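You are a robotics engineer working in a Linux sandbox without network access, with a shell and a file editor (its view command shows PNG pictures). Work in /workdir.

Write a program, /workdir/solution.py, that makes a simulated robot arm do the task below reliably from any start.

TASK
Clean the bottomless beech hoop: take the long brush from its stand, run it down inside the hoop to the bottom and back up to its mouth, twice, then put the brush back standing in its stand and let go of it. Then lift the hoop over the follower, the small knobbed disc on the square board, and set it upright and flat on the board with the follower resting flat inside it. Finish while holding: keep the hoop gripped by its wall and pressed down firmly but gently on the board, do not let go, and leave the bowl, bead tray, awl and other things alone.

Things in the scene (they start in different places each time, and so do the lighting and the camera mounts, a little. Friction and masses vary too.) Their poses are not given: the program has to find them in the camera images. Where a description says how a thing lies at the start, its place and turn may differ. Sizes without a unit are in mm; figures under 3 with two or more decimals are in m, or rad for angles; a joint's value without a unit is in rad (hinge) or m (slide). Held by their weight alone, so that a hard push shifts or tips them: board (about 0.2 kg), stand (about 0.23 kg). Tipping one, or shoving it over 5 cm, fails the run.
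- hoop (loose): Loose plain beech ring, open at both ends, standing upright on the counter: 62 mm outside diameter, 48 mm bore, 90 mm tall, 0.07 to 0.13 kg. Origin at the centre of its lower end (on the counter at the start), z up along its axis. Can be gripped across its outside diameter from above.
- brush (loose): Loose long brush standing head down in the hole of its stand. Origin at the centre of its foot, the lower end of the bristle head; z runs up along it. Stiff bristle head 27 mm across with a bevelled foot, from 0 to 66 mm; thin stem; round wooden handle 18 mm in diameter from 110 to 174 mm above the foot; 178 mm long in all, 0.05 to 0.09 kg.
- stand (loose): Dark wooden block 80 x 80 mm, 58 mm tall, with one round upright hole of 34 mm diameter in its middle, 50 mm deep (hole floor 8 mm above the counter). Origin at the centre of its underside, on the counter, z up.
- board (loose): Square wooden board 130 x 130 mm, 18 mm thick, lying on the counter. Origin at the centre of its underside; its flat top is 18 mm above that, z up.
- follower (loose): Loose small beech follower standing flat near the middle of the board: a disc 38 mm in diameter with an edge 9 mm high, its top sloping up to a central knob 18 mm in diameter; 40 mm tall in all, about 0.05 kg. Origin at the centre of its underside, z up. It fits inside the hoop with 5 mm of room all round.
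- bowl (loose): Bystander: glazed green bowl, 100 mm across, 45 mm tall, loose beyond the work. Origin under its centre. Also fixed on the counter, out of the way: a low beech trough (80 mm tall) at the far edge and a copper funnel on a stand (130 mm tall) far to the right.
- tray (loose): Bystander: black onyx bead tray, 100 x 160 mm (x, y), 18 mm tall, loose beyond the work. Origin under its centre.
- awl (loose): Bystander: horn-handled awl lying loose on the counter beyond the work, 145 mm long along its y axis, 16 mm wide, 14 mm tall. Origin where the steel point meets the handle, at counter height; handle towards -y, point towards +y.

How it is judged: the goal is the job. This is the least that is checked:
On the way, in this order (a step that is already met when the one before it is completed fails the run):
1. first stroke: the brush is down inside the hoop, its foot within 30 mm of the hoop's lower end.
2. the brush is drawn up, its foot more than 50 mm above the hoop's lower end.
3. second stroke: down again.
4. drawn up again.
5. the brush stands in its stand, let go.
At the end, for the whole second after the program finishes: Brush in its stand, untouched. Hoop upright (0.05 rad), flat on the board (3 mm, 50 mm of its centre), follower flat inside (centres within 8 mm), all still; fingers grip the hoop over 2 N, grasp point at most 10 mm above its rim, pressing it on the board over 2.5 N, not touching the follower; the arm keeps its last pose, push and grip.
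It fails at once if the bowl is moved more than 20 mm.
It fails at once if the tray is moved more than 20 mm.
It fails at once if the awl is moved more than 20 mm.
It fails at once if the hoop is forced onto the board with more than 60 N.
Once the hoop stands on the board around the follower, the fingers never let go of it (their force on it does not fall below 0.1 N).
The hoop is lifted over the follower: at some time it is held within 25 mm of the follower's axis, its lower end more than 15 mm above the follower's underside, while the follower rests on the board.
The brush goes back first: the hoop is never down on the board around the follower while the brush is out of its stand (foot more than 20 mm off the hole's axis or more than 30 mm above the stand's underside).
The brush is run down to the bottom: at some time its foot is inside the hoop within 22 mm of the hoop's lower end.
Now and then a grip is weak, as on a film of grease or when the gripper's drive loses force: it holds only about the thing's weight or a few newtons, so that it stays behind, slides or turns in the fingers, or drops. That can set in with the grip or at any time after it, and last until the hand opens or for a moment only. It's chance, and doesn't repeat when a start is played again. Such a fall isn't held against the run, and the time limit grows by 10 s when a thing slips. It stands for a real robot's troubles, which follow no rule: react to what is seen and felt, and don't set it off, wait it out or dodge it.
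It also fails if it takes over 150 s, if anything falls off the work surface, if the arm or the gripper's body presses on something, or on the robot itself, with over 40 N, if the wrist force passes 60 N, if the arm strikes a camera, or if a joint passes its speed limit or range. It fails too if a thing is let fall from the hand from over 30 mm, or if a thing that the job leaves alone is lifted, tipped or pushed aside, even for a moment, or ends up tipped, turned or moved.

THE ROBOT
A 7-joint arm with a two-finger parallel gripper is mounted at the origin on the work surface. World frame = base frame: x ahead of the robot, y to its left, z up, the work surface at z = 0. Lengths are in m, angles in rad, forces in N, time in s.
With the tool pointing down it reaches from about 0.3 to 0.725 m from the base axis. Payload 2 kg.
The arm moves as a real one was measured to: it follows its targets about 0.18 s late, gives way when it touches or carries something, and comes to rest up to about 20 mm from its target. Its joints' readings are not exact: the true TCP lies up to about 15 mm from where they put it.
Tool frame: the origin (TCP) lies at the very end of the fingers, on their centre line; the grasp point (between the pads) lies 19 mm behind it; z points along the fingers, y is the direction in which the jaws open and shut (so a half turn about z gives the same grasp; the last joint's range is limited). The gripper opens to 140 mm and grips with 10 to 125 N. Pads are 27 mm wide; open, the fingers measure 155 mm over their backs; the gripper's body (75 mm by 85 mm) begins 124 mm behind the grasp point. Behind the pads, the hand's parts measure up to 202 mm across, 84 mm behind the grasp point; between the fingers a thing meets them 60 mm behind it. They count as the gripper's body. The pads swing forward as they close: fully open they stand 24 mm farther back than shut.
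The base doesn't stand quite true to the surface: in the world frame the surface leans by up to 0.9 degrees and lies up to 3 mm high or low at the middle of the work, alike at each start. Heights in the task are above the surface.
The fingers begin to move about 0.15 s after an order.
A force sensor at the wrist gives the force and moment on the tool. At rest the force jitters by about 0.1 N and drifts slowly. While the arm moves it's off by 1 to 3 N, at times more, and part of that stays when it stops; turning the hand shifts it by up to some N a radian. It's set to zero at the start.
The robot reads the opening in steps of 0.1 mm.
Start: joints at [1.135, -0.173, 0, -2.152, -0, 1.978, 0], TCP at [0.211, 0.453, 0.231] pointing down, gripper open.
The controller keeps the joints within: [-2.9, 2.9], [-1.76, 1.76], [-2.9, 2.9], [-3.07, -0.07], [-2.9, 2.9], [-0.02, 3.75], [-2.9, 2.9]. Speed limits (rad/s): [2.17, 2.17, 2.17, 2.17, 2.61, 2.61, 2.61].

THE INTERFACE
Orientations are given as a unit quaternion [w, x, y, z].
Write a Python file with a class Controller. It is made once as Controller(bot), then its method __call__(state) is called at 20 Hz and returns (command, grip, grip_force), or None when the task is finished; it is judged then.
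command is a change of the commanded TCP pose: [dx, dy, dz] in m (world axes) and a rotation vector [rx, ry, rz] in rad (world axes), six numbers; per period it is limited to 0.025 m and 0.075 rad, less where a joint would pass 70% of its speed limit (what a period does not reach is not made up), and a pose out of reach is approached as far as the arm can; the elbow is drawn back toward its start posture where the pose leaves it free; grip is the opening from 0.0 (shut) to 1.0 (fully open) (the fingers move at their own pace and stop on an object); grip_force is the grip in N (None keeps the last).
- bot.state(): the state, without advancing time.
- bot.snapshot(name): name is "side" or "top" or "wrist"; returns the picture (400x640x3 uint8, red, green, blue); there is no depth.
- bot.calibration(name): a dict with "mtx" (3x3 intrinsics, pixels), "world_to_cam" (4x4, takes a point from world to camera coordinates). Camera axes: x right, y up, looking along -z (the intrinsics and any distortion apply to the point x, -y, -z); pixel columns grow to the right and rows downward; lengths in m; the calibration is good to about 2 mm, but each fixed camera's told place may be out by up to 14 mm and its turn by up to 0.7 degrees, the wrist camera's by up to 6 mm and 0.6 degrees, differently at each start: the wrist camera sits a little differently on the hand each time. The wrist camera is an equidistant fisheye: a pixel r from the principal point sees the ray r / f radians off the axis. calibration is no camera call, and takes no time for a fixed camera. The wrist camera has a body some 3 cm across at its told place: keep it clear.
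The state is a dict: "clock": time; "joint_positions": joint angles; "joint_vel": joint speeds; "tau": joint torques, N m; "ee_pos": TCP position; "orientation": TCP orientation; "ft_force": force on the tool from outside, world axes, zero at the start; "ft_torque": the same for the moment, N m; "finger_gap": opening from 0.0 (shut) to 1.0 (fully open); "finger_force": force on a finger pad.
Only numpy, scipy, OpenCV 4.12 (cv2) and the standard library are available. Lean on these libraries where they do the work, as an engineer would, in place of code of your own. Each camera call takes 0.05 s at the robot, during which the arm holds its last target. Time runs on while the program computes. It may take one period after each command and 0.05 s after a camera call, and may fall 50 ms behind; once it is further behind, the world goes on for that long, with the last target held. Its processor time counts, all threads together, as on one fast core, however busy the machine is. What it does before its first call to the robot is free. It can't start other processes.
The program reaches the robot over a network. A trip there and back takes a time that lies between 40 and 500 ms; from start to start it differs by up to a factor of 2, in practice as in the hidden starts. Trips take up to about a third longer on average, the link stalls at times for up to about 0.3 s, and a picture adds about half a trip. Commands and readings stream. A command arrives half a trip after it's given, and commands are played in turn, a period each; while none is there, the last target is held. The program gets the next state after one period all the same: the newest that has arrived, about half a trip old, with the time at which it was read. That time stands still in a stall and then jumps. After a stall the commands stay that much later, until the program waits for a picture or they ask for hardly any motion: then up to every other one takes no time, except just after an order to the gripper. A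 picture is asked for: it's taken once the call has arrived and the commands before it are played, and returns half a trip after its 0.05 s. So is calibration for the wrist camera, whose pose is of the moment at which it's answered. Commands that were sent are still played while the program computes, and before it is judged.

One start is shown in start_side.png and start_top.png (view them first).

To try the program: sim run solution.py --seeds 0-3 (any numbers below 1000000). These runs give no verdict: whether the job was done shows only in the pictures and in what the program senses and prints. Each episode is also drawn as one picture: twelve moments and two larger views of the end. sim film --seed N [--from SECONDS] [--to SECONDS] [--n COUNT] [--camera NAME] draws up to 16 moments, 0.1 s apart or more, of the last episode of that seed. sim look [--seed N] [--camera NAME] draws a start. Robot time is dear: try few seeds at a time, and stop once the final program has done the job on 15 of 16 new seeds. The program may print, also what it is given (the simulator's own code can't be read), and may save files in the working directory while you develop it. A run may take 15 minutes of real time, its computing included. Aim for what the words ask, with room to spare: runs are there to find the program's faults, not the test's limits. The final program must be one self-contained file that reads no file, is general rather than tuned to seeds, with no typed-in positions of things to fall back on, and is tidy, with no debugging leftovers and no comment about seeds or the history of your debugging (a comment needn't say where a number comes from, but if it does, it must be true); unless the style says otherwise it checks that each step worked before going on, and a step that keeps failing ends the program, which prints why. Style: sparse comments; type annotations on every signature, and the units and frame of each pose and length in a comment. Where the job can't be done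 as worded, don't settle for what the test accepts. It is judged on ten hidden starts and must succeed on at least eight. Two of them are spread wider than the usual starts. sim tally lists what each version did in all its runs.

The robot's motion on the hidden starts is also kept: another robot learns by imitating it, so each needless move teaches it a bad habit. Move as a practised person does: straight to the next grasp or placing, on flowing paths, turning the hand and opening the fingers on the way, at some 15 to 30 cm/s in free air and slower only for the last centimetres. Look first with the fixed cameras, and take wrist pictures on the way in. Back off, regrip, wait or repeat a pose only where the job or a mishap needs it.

View /workdir/start_side.png

View /workdir/start_top.png

```bash
cd /workdir; ls -la; sim --help; sim run --help; sim look --help; sim film --help; nproc; python3 -V; python3 -c "import cv2,scipy,numpy;print(cv2.__version__,scipy.__version__,numpy.__version__)"; pip list 2>/dev/null
```

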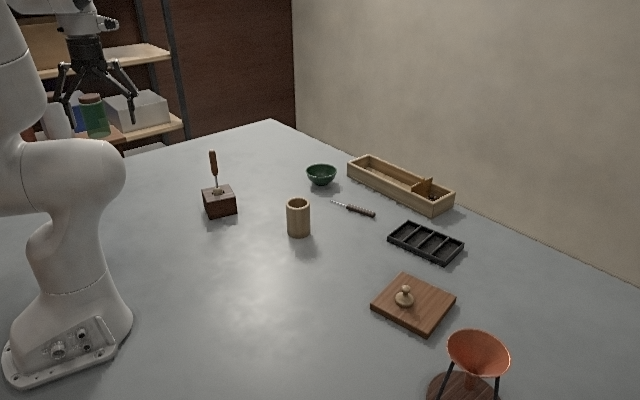

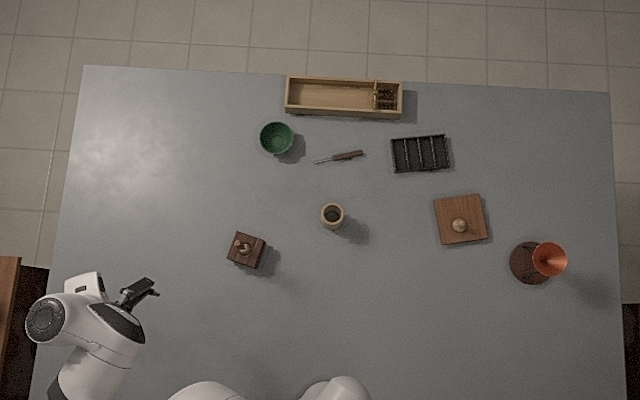

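```text
total 688
drwxr-xr-x  3 agent agent   4096 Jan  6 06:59 .
drwxr-xr-x 23 root  root    4096 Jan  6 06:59 ..
drwxr-xr-x  2 agent agent   4096 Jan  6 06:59 pics
-rw-r--r--  1 agent agent 324204 Jan  1  1970 start_side.png
-rw-r--r--  1 agent agent 362047 Jan  1  1970 start_top.png
usage: sim [-h] {run,look,film,tally} ...

positional arguments:
  {run,look,film,tally}

options:
  -h, --help            show this help message and exit
usage: sim run [-h] [--seeds SEEDS] [--film] program

positional arguments:
  program

options:
  -h, --help     show this help message and exit
  --seeds SEEDS
  --film
usage: sim look [-h] [--seed SEED] [--camera CAMERA]

options:
  -h, --help       show this help message and exit
  --seed SEED
  --camera CAMERA
usage: sim film [-h] [--seed SEED] [--from START] [--to STOP] [--n N]
                [--camera CAMERA]

options:
  -h, --help       show this help message and exit
  --seed SEED
  --from START
  --to STOP
  --n N
  --camera CAMERA
4
Python 3.13.15
4.12.0 1.16.1 2.3.5
```

```bash
cd /workdir; for s in 0 1 2; do sim look --seed $s; done; sim look --seed 0 --camera wrist; ls -la pics; sim tally
```

```text
picture: /workdir/pics/look_1.png
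picture: /workdir/pics/look_2.png
picture: /workdir/pics/look_3.png
picture: /workdir/pics/look_4.png
total 1328
drwxr-xr-x 2 agent agent   4096 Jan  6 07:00 .
drwxr-xr-x 3 agent agent   4096 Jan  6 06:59 ..
-rw-r--r-- 1 agent agent 322501 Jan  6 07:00 look_1.png
-rw-r--r-- 1 agent agent 326168 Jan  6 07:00 look_2.png
-rw-r--r-- 1 agent agent 325420 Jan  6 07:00 look_3.png
-rw-r--r-- 1 agent agent 370576 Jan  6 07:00 look_4.png
no runs yet
```

View /workdir/pics/look_1.png

View /workdir/pics/look_2.png

View /workdir/pics/look_4.png

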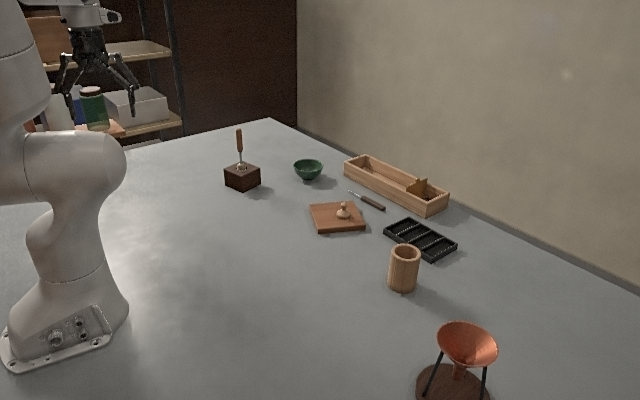

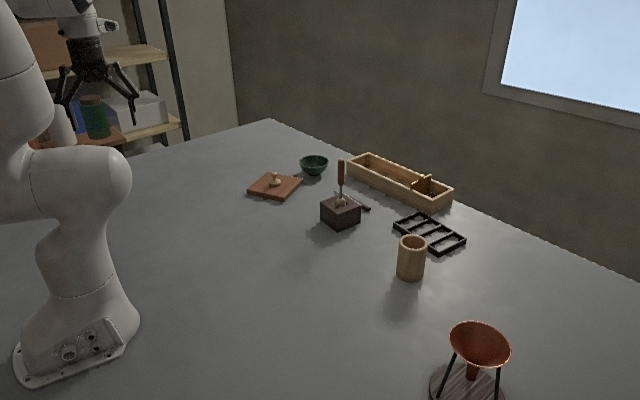

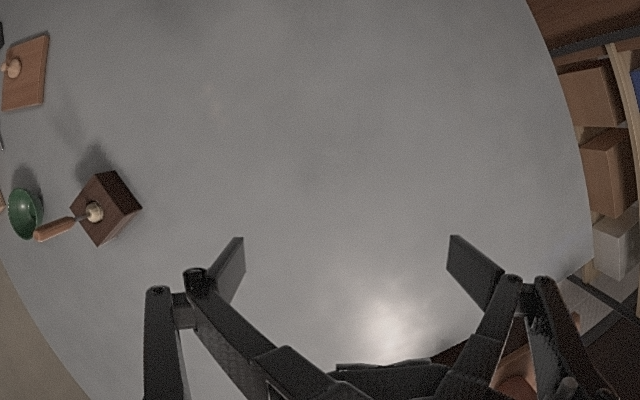

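```bash
cd /workdir; mkdir -p data; cat > probe.py <<'E'
import numpy as np, pickle, time, os
class Controller:
    def __init__(s, bot):
        d={}
        d['s0']=bot.state()
        for n in ('top','side','wrist'):
            t=bot.state()['clock']
            d[n]=bot.snapshot(n); t1=bot.state()['clock']; d[n+'_cal']=bot.calibration(n)
            print(n,t,t1,bot.state()['clock'])
        d['s']=bot.state()
        k=len([f for f in os.listdir('/workdir/data') if f.startswith('still')])
        pickle.dump(d,open(f'/workdir/data/still_{time.time():.3f}.pkl','wb'))
        if k==0:
            np.set_printoptions(precision=4,suppress=True)
            print({k:v for k,v in d.items() if k not in('top','side','wrist')})
    def __call__(s,st): return None
E
time sim run probe.py --seeds 0-1; ls data; sim tally
```

```text
seed 0: ran (4.38 s)
  peaks (forces smoothed over 0.04 s; joint_speed as a share of its limit): {'wrist_N': 0.03, 'joint_speed': 0.0}
  printed:
    top 0.0 0.5667 0.5667
    side 0.5667 1.4333 1.4333
    wrist 1.4333 2.2917 2.8417
seed 1: ran (3.28 s)
  peaks (forces smoothed over 0.04 s; joint_speed as a share of its limit): {'wrist_N': 0.03, 'joint_speed': 0.0}
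  printed:
    top 0.0 0.375 0.375
    side 0.375 0.9083 0.9083
    wrist 0.9083 1.4333 1.8083
    {'s0': {'clock': 0.0, 'joint_positions': array([ 1.135 , -0.1663, -0.    , -2.151 ,  0.    ,  1.9785, -0.    ]), 'joint_vel': array([-0.0005, -0.    ,  0.0009,  0.001 ,  0.0005,  0.0009,  0.0004]), 'tau': array([  0.0101, -26.4548,  -0.1356,  24.4338,   0.655 ,   2.6858,
            -0.0806]), 'ee_pos': array([0.2109, 0.4529, 0.228 ]), 'orientation': array([ 0.0017,  0.8433,  0.5375, -0.0026]), 'ft_force': array([0., 0., 0.]), 'ft_torque': array([ 0.0034, -0.0078,  0.0023]), 'finger_force': 0.0, 'finger_gap': 1.0000857142857142}, 'top_cal': {'mtx': array([[527.933 ,   0.    , 318.8299],
           [  0.    , 527.933 , 197.2986],
           [  0.    ,   0.    ,   1.    ]]), 'world_to_cam': array([[-0.0349, -0.9994, -0.0038,  0.0778],
           [ 0.9756, -0.0349,  0.2166, -0.5639],
           [-0.2166,  0.0038,  0.9762, -1.4026],
           [ 0.    ,  0.    ,  0.    ,  1.    ]])}, 'side_cal': {'mtx': array([[425.561 ,   0.    , 311.5315],
           [  0.    , 425.561 , 201.7498],
           [  0.    ,   0.    ,   1.    ]]), 'world_to_cam': array([[ 0.7722, -0.6351, -0.0208, -0.4239],
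           [ 0.3483,  0.3957,  0.8498, -0.2477],
           [-0.5315, -0.6634,  0.5267, -0.849 ],
           [ 0.    ,  0.    ,  0.    ,  1.    ]])}, 'wrist_cal': {'mtx': array([[319.9686,   0.    , 320.0625],
           [  0.    , 319.9686, 206.7046],
           [  0.    ,   0.    ,   1.    ]]), 'world_to_cam': array([[-0.9063,  0.4227,  0.0006,  0.0175],
           [-0.4124, -0.8839, -0.2206,  0.5155],
           [-0.0927, -0.2002,  0.9754, -0.3478],
           [ 0.    ,  0.    ,  0.    ,  1.    ]])}, 's': {'clock': 1.8083, 'joint_positions': array([ 1.135 , -0.1663, -0.0001, -2.1509, -0.    ,  1.9785, -0.    ]), 'joint_vel': array([-0.0003, -0.0009, -0.0001,  0.0002, -0.0002, -0.0002,  0.0001]), 'tau': array([  0.0174, -26.4595,  -0.1402,  24.4283,   0.643 ,   2.6827,
            -0.0868]), 'ee_pos': array([0.2109, 0.4529, 0.228 ]), 'orientation': array([ 0.0017,  0.8433,  0.5375, -0.0026]), 'ft_force': array([-0.0087,  0.1474,  0.0282]), 'ft_torque': array([-0.0023, -0.002 ,  0.0028]), 'finger_force': 0.0, 'finger_gap': 1.0000857142857142}}
2 run
still_1799218852.358.pkl
still_1799218852.963.pkl
version 1, probe.py: 2 runs, on seeds 0-1; peak wrist force 0 N, highest fall 0 mm, largest shift of a thing to be left alone 0 mm
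The program as it stands hasn't run.

real	0m4.998s
user	0m0.030s
sys	0m0.000s
```

```bash
cd /workdir; sed -i '/print(n,t/d' probe.py; sim run probe.py --seeds 2-15 | grep ran; cat > lib.py <<'E'
import numpy as np, pickle, glob, cv2
from scipy.spatial.transform import Rotation as R
np.set_printoptions(precision=4,suppress=True,linewidth=170)
def stills(): return [pickle.load(open(f,'rb')) for f in sorted(glob.glob('/workdir/data/still*'))]
def pose(s):
    T=np.eye(4); T[:3,:3]=R.from_quat(s['orientation'],scalar_first=True).as_matrix(); T[:3,3]=s['ee_pos']; return T
def save(n,im): cv2.imwrite('/workdir/pics/'+n,im[...,::-1] if im.ndim==3 else im)
def grid(ims,c):
    ims=list(ims)
    while len(ims)%c: ims.append(ims[0]*0)
    return np.vstack([np.hstack(ims[i:i+c]) for i in range(0,len(ims),c)])
E
python3 -c "
from lib import *
D=stills()
for d in D:
    M=np.linalg.inv(pose(d['s']))@np.linalg.inv(d['wrist_cal']['world_to_cam'])
    print(M[:3,3],R.from_matrix(M[:3,:3]).as_rotvec(),d['wrist_cal']['mtx'][[0,0,1],[0,2,2]],np.linalg.inv(d['top_cal']['world_to_cam'])[:3,3],d['top_cal']['mtx'][[0,0,1],[0,2,2]],d['s']['ee_pos'])
save('a.png',grid([d['top'][60:330,150:600] for d in D],4))
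save('b.png',grid([d['side'][100:370,130:580] for d in D],4))
save('c.png',grid([d['wrist'][200:400,120:570] for d in D],4))
"
```

View /workdir/pics/a.png

View /workdir/pics/b.png

View /workdir/pics/c.png

```text
seed 2: ran (3.76 s)
seed 3: ran (4.04 s)
seed 4: ran (3.33 s)
seed 5: ran (4.4 s)
seed 6: ran (3.33 s)
seed 7: ran (3.48 s)
seed 8: ran (4.4 s)
seed 9: ran (4.64 s)
seed 10: ran (3.39 s)
seed 11: ran (3.76 s)
seed 12: ran (4.48 s)
seed 13: ran (3.87 s)
seed 14: ran (4.38 s)
seed 15: ran (3.31 s)
[-0.075   0.0181 -0.2245] [ 2.1012 -2.1    -0.2418] [319.9686 320.0625 206.7046] [0.249  0.0634 1.4917] [527.933  318.8299 197.2986] [0.2109 0.4529 0.228 ]
[-0.075   0.0181 -0.2245] [ 2.1012 -2.1    -0.2417] [319.9686 320.0625 206.7046] [0.2763 0.0497 1.477 ] [527.933  318.8299 197.2986] [0.2109 0.4529 0.228 ]
[-0.075   0.018  -0.2245] [ 2.1012 -2.1    -0.2418] [319.9686 320.0625 206.7046] [0.2675 0.0767 1.5057] [527.933  318.8299 197.2986] [0.2109 0.4529 0.228 ]
[-0.075   0.0181 -0.2245] [ 2.1012 -2.0999 -0.2418] [319.9686 320.0625 206.7046] [0.2517 0.0491 1.4917] [527.933  318.8299 197.2986] [0.2109 0.4529 0.228 ]
[-0.075   0.0181 -0.2245] [ 2.1012 -2.0999 -0.2418] [319.9686 320.0625 206.7046] [0.2796 0.0604 1.5051] [527.933  318.8299 197.2986] [0.2109 0.4529 0.228 ]
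[-0.075   0.018  -0.2245] [ 2.1012 -2.1    -0.2418] [319.9686 320.0625 206.7046] [0.2631 0.0725 1.4815] [527.933  318.8299 197.2986] [0.2109 0.4529 0.228 ]
[-0.075   0.0181 -0.2245] [ 2.1012 -2.0999 -0.2418] [319.9686 320.0625 206.7046] [0.2867 0.0486 1.4898] [527.933  318.8299 197.2986] [0.2109 0.4529 0.228 ]
[-0.075   0.0181 -0.2245] [ 2.1012 -2.1    -0.2418] [319.9686 320.0625 206.7046] [0.2437 0.0496 1.478 ] [527.933  318.8299 197.2986] [0.2109 0.4529 0.228 ]
[-0.075   0.018  -0.2245] [ 2.1012 -2.1    -0.2418] [319.9686 320.0625 206.7046] [0.2686 0.0647 1.5003] [527.933  318.8299 197.2986] [0.2109 0.4529 0.228 ]
[-0.075   0.018  -0.2245] [ 2.1012 -2.0999 -0.2418] [319.9686 320.0625 206.7046] [0.2849 0.0655 1.4941] [527.933  318.8299 197.2986] [0.2109 0.4529 0.228 ]
[-0.075   0.018  -0.2245] [ 2.1012 -2.1    -0.2418] [319.9686 320.0625 206.7046] [0.2906 0.0464 1.5036] [527.933  318.8299 197.2986] [0.2109 0.4529 0.228 ]
[-0.075   0.0181 -0.2245] [ 2.1012 -2.1    -0.2418] [319.9686 320.0625 206.7046] [0.2558 0.0526 1.5056] [527.933  318.8299 197.2986] [0.2109 0.4529 0.228 ]
[-0.075   0.018  -0.2245] [ 2.1012 -2.1    -0.2418] [319.9686 320.0625 206.7046] [0.2874 0.0609 1.5048] [527.933  318.8299 197.2986] [0.2109 0.4529 0.228 ]
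[-0.075   0.0181 -0.2245] [ 2.1012 -2.0999 -0.2418] [319.9686 320.0625 206.7046] [0.2685 0.0683 1.4854] [527.933  318.8299 197.2986] [0.2109 0.4529 0.228 ]
[-0.075   0.0181 -0.2245] [ 2.1012 -2.1    -0.2418] [319.9686 320.0625 206.7046] [0.265  0.0639 1.503 ] [527.933  318.8299 197.2986] [0.2109 0.4529 0.228 ]
[-0.075   0.0181 -0.2245] [ 2.1012 -2.0999 -0.2418] [319.9686 320.0625 206.7046] [0.2831 0.0674 1.4931] [527.933  318.8299 197.2986] [0.2109 0.4529 0.228 ]
```

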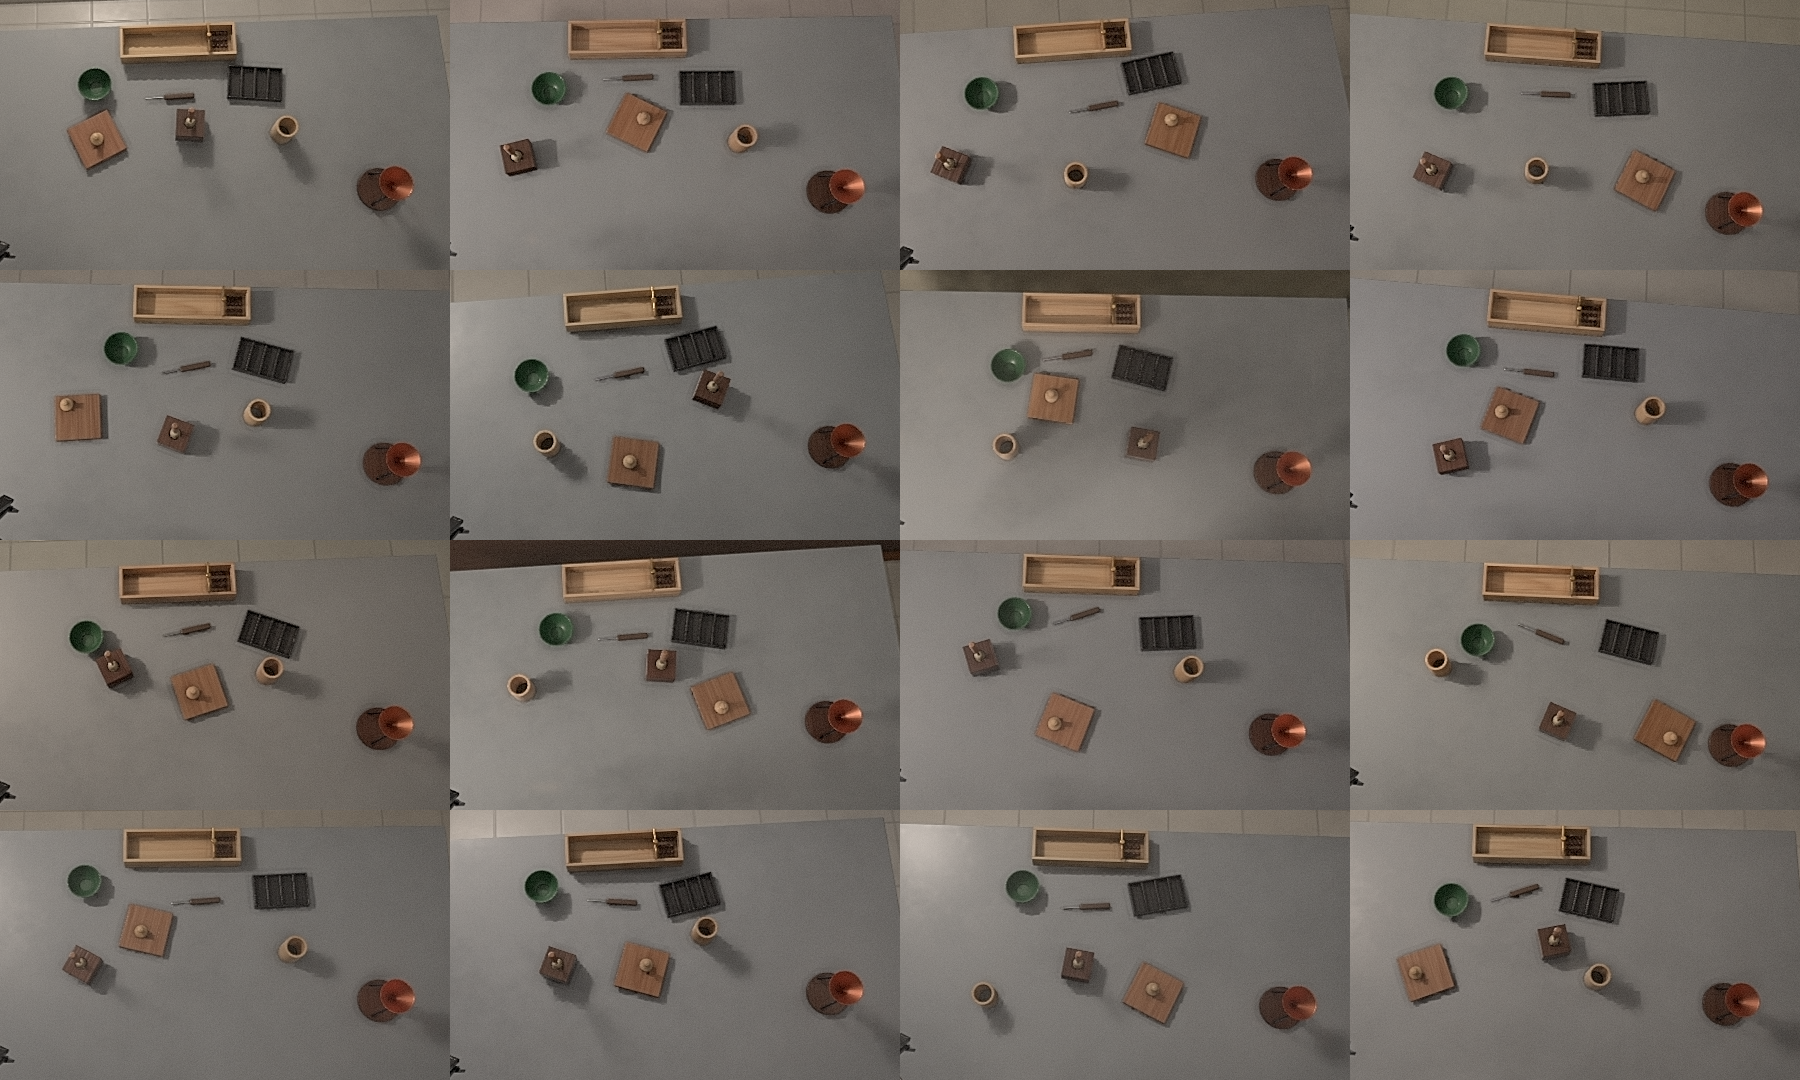

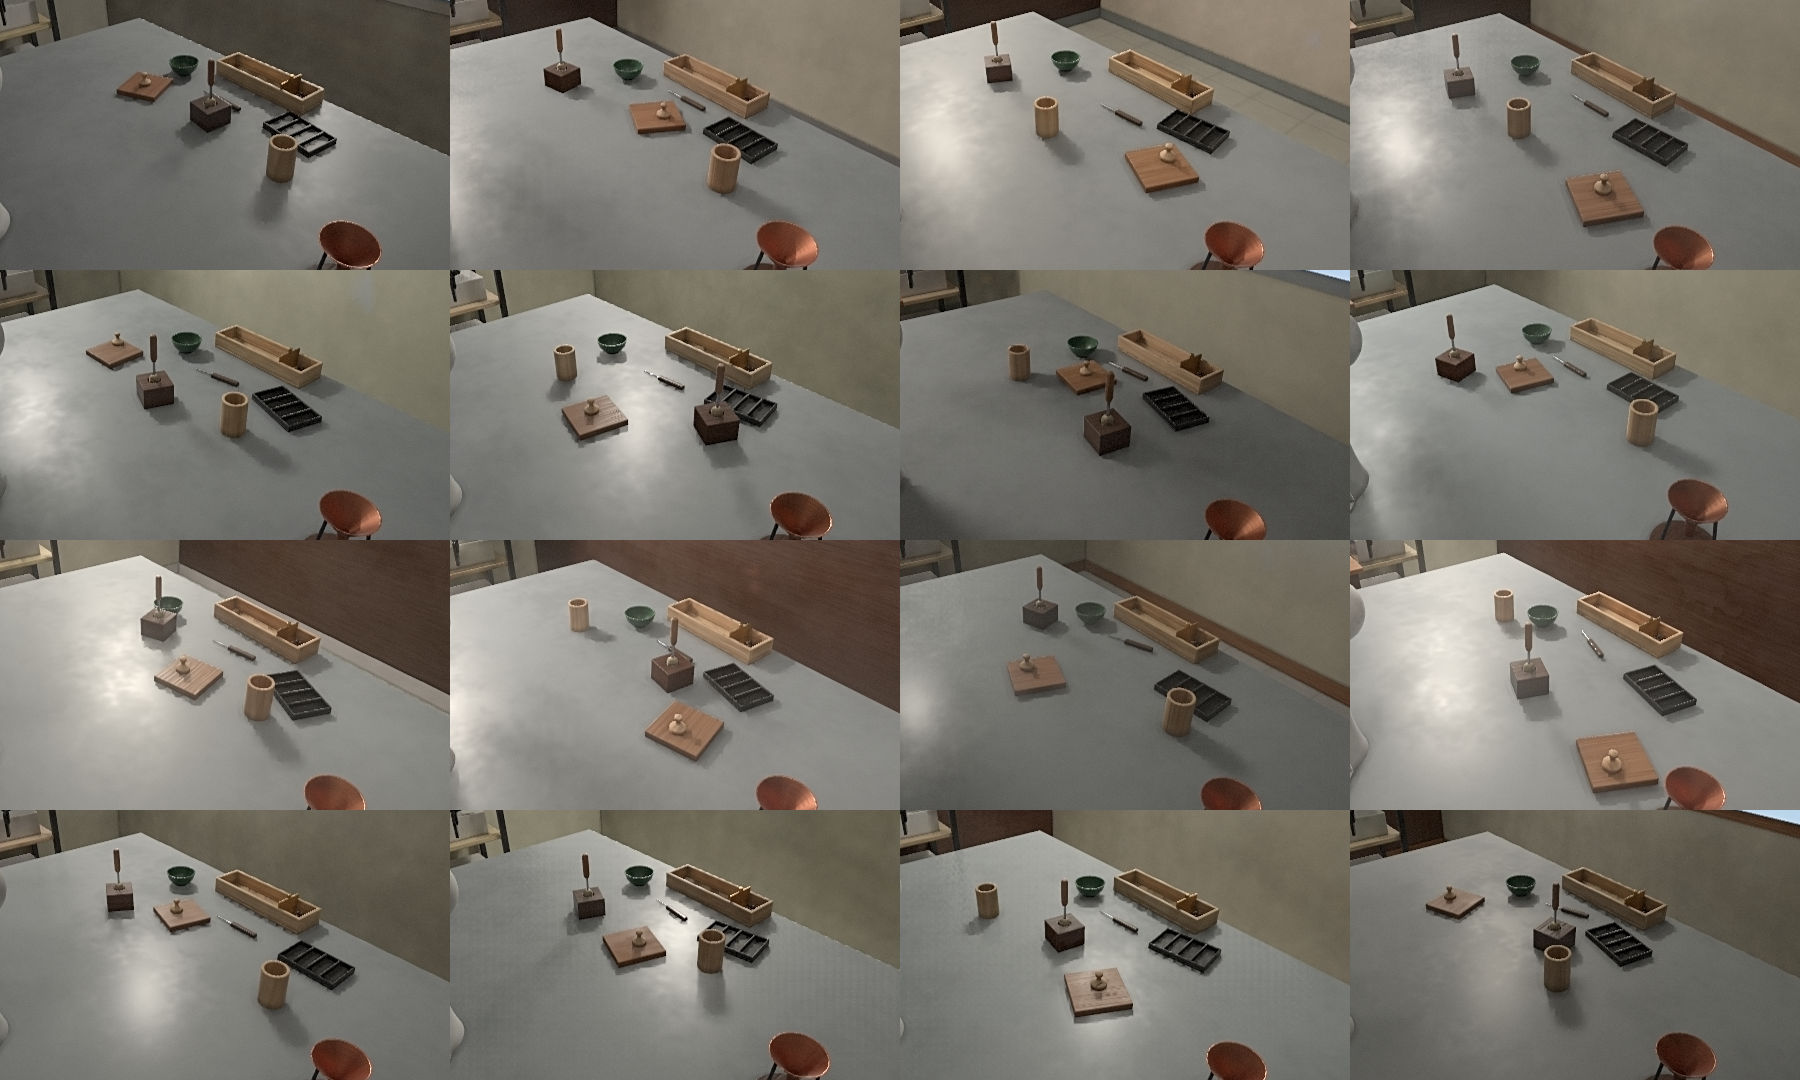

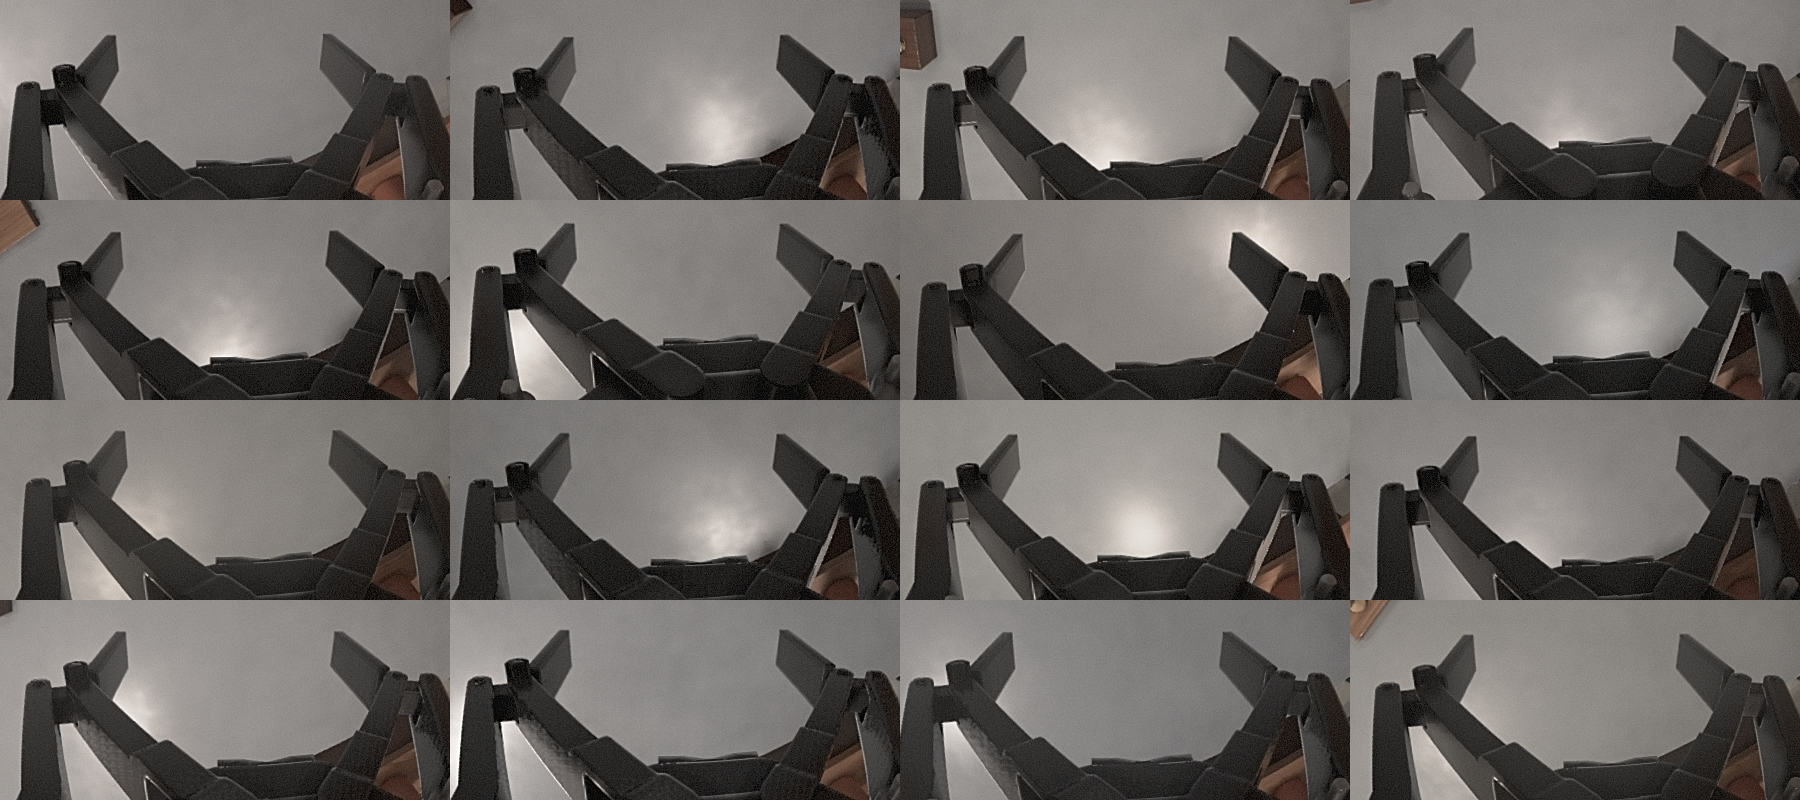

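```bash
cd /workdir; cat > t1.py <<'E'
from lib import *
D=stills()
def wood(im):
    f=cv2.GaussianBlur(im.astype(np.float32),(0,0),0.8)+6
    r=np.log(f[...,0]/f[...,2])*.5+np.log(f[...,0]/f[...,1])*.5
    bg=cv2.medianBlur(np.clip(cv2.resize(r,None,fx=.25,fy=.25,interpolation=cv2.INTER_AREA)*400+100,0,255).astype(np.uint8),31)
    return r-(cv2.resize(bg,r.shape[::-1]).astype(np.float32)-100)/400
save('a.png',grid([np.clip(wood(d['top'])*500+30,0,255).astype(np.uint8)[60:330,150:600] for d in D],4))
save('b.png',grid([cv2.resize(d['wrist'][215:315,170:530],None,fx=4,fy=4,interpolation=cv2.INTER_CUBIC) for d in D[:3]],1))
E
python3 t1.py
```

View /workdir/pics/a.png

View /workdir/pics/b.png

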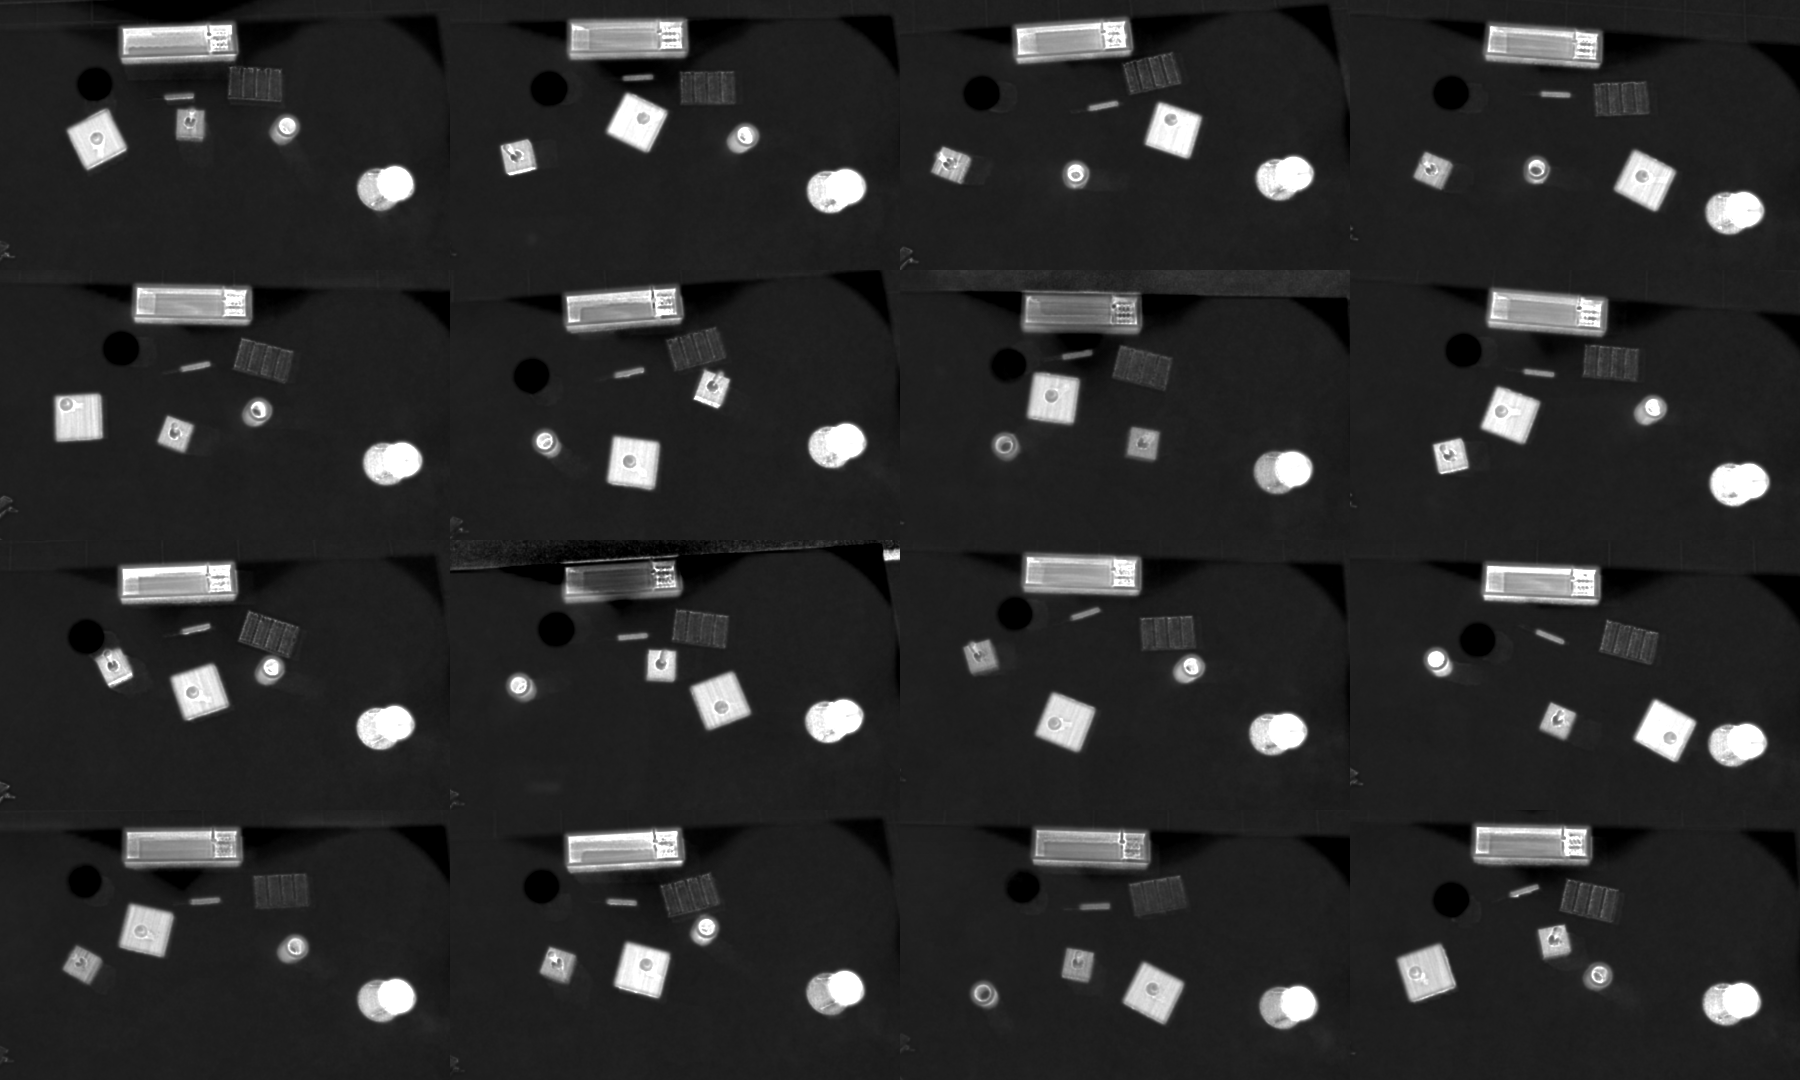

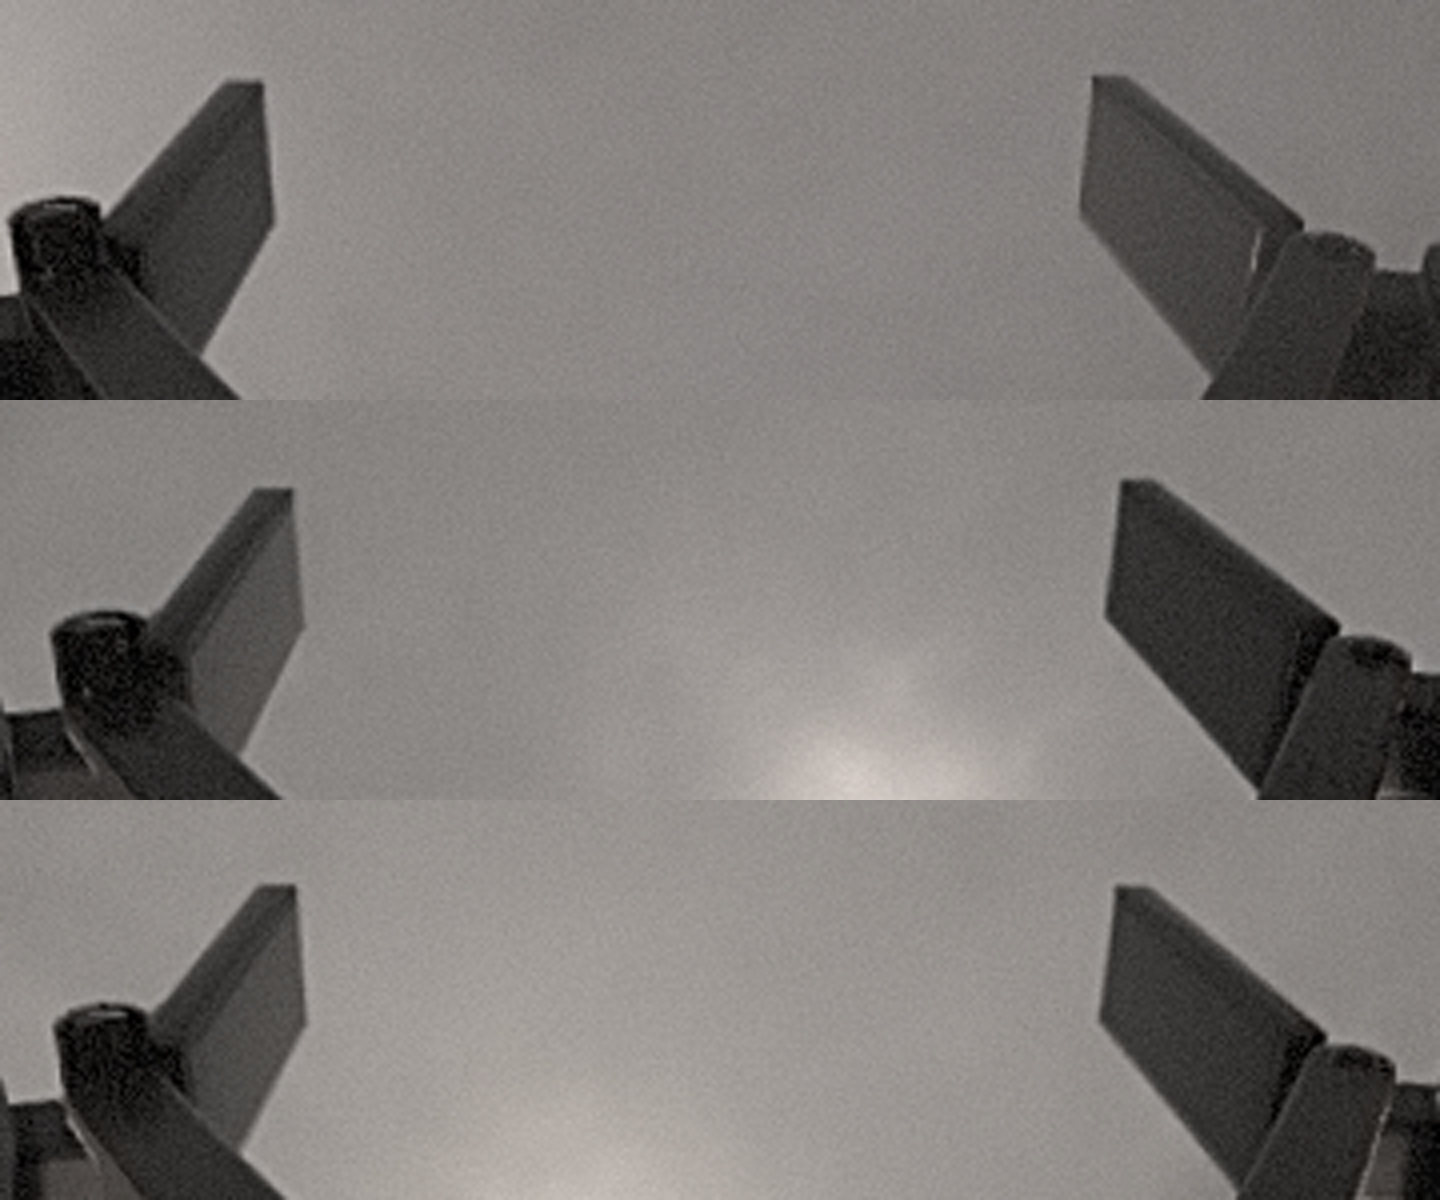

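```bash
cd /workdir; cat > probe2.py <<'E'
import numpy as np, pickle, time, cv2
from scipy.spatial.transform import Rotation as R
def wood(im):
    f=cv2.GaussianBlur(im.astype(np.float32),(0,0),0.8)+6
    r=np.log(f[...,0]/f[...,2])*.5+np.log(f[...,0]/f[...,1])*.5
    return r-np.median(r[150:300,200:500])
def down(p): 
    a=np.arctan2(p[1],p[0]); return R.from_euler('z',a)*R.from_euler('x',np.pi)
class Controller:
    def __init__(s, bot):
        s.bot=bot; s.log=[]; s.pics=[]; s.st=bot.state(); s.g=1.0
        s.p=np.array([.211,.453,.231]); s.r=R.from_quat(s.st['orientation'],scalar_first=True)
        s.gen=s.run()
    def snap(s,n):
        im=s.bot.snapshot(n); s.pics.append((n,im,s.bot.state(),s.bot.calibration(n) if n!='wrist' else None)); return im
    def go(s,p,T,hold):
        p0,r0=s.p.copy(),s.r; dr=(down(p)*r0.inv()).as_rotvec(); n=int(T*20)
        for i in range(1,n+1+int(hold*20)):
            u=min(i/n,1); u=u*u*(3-2*u)
            q=p0+u*(p-p0); r=R.from_rotvec(dr*u)*r0
            c=np.r_[q-s.p,(r*s.r.inv()).as_rotvec()]; s.p,s.r=q,r
            s.log.append((s.st,q,r.as_quat(),s.g)); yield c,s.g,40
    def run(s):
        im=s.snap('top'); c=s.pics[0][3]; s.snap('wrist')
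        n,l,st,ce=cv2.connectedComponentsWithStats((wood(im)>.08).astype(np.uint8))
        T=np.linalg.inv(c['world_to_cam']); O=[]
        for a,u in zip(st[1:,4],ce[1:]):
            d=T[:3,:3]@(np.linalg.solve(c['mtx'],[*u,1])*[1,-1,-1]); p=T[:3,3]+d*(.05-T[2,3])/d[2]
            if 350<a<3000 and .3<p[0]<.72 and abs(p[1])<.42: O.append((a,p))
        O.sort(key=lambda o:o[0]); print(O)
        hoop,stand,board=[o[1]*[1,1,0] for o in O[-3:]]
        s.g=.5
        yield from s.go(stand+[0,0,.25],2,1.5); s.snap('wrist')
        for d in ([.003,0,0],[.003,0,0],[-.003,0,0],[-.003,0,0],[0,.003,0],[0,.003,0],[0,-.003,0],[0,-.003,0],[0,0,-.003],[0,0,-.003],[0,0,-.02]):
            yield from s.go(s.p+d,.1,.8)
        s.snap('wrist')
        yield from s.go(s.p+[0,0,.07],.6,.8)
        yield from s.go(hoop+[0,0,.27],1.6,1.2); s.snap('wrist'); s.g=.7
        yield from s.go(hoop+[0,0,.14],1,1.2); s.snap('wrist')
        yield from s.go(hoop+[0,0,.27],1,1)
        yield from s.go(board+[0,0,.27],1.6,1)
        yield from s.go(board+[0,0,.15],1,1.2); s.snap('wrist')
        pickle.dump((s.log,s.pics),open(f'/workdir/data/mot_{time.time():.3f}.pkl','wb'))
    def __call__(s,st):
        s.st=st; return next(s.gen,None)
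E
sim run probe2.py --seeds 2-3; ls data | grep mot; python3 -c "import matplotlib" 
```

```text
seed 2: ran (33.03 s)
  peaks (forces smoothed over 0.04 s; joint_speed as a share of its limit): {'wrist_N': 1.68, 'joint_speed': 0.35}
  printed:
    [(np.int32(634), array([0.48420272, 0.02443734, 0.05      ])), (np.int32(1041), array([0.53863368, 0.36836122, 0.05      ])), (np.int32(2373), array([ 0.59127247, -0.26166273,  0.05      ]))]
seed 3: ran (33.81 s)
  peaks (forces smoothed over 0.04 s; joint_speed as a share of its limit): {'wrist_N': 2.39, 'joint_speed': 0.25}
  printed:
    [(np.int32(691), array([ 0.55353587, -0.1979525 ,  0.05      ])), (np.int32(978), array([0.48621194, 0.02891985, 0.05      ])), (np.int32(2316), array([0.52656865, 0.30159409, 0.05      ]))]
seed 2 drawn, picture: /workdir/pics/film_18_2.png
seed 3 drawn, picture: /workdir/pics/film_18_3.png
2 run
mot_1799219036.620.pkl
mot_1799219038.677.pkl
Traceback (most recent call last):
  File "<string>", line 1, in <module>
    import matplotlib
ModuleNotFoundError: No module named 'matplotlib'
```

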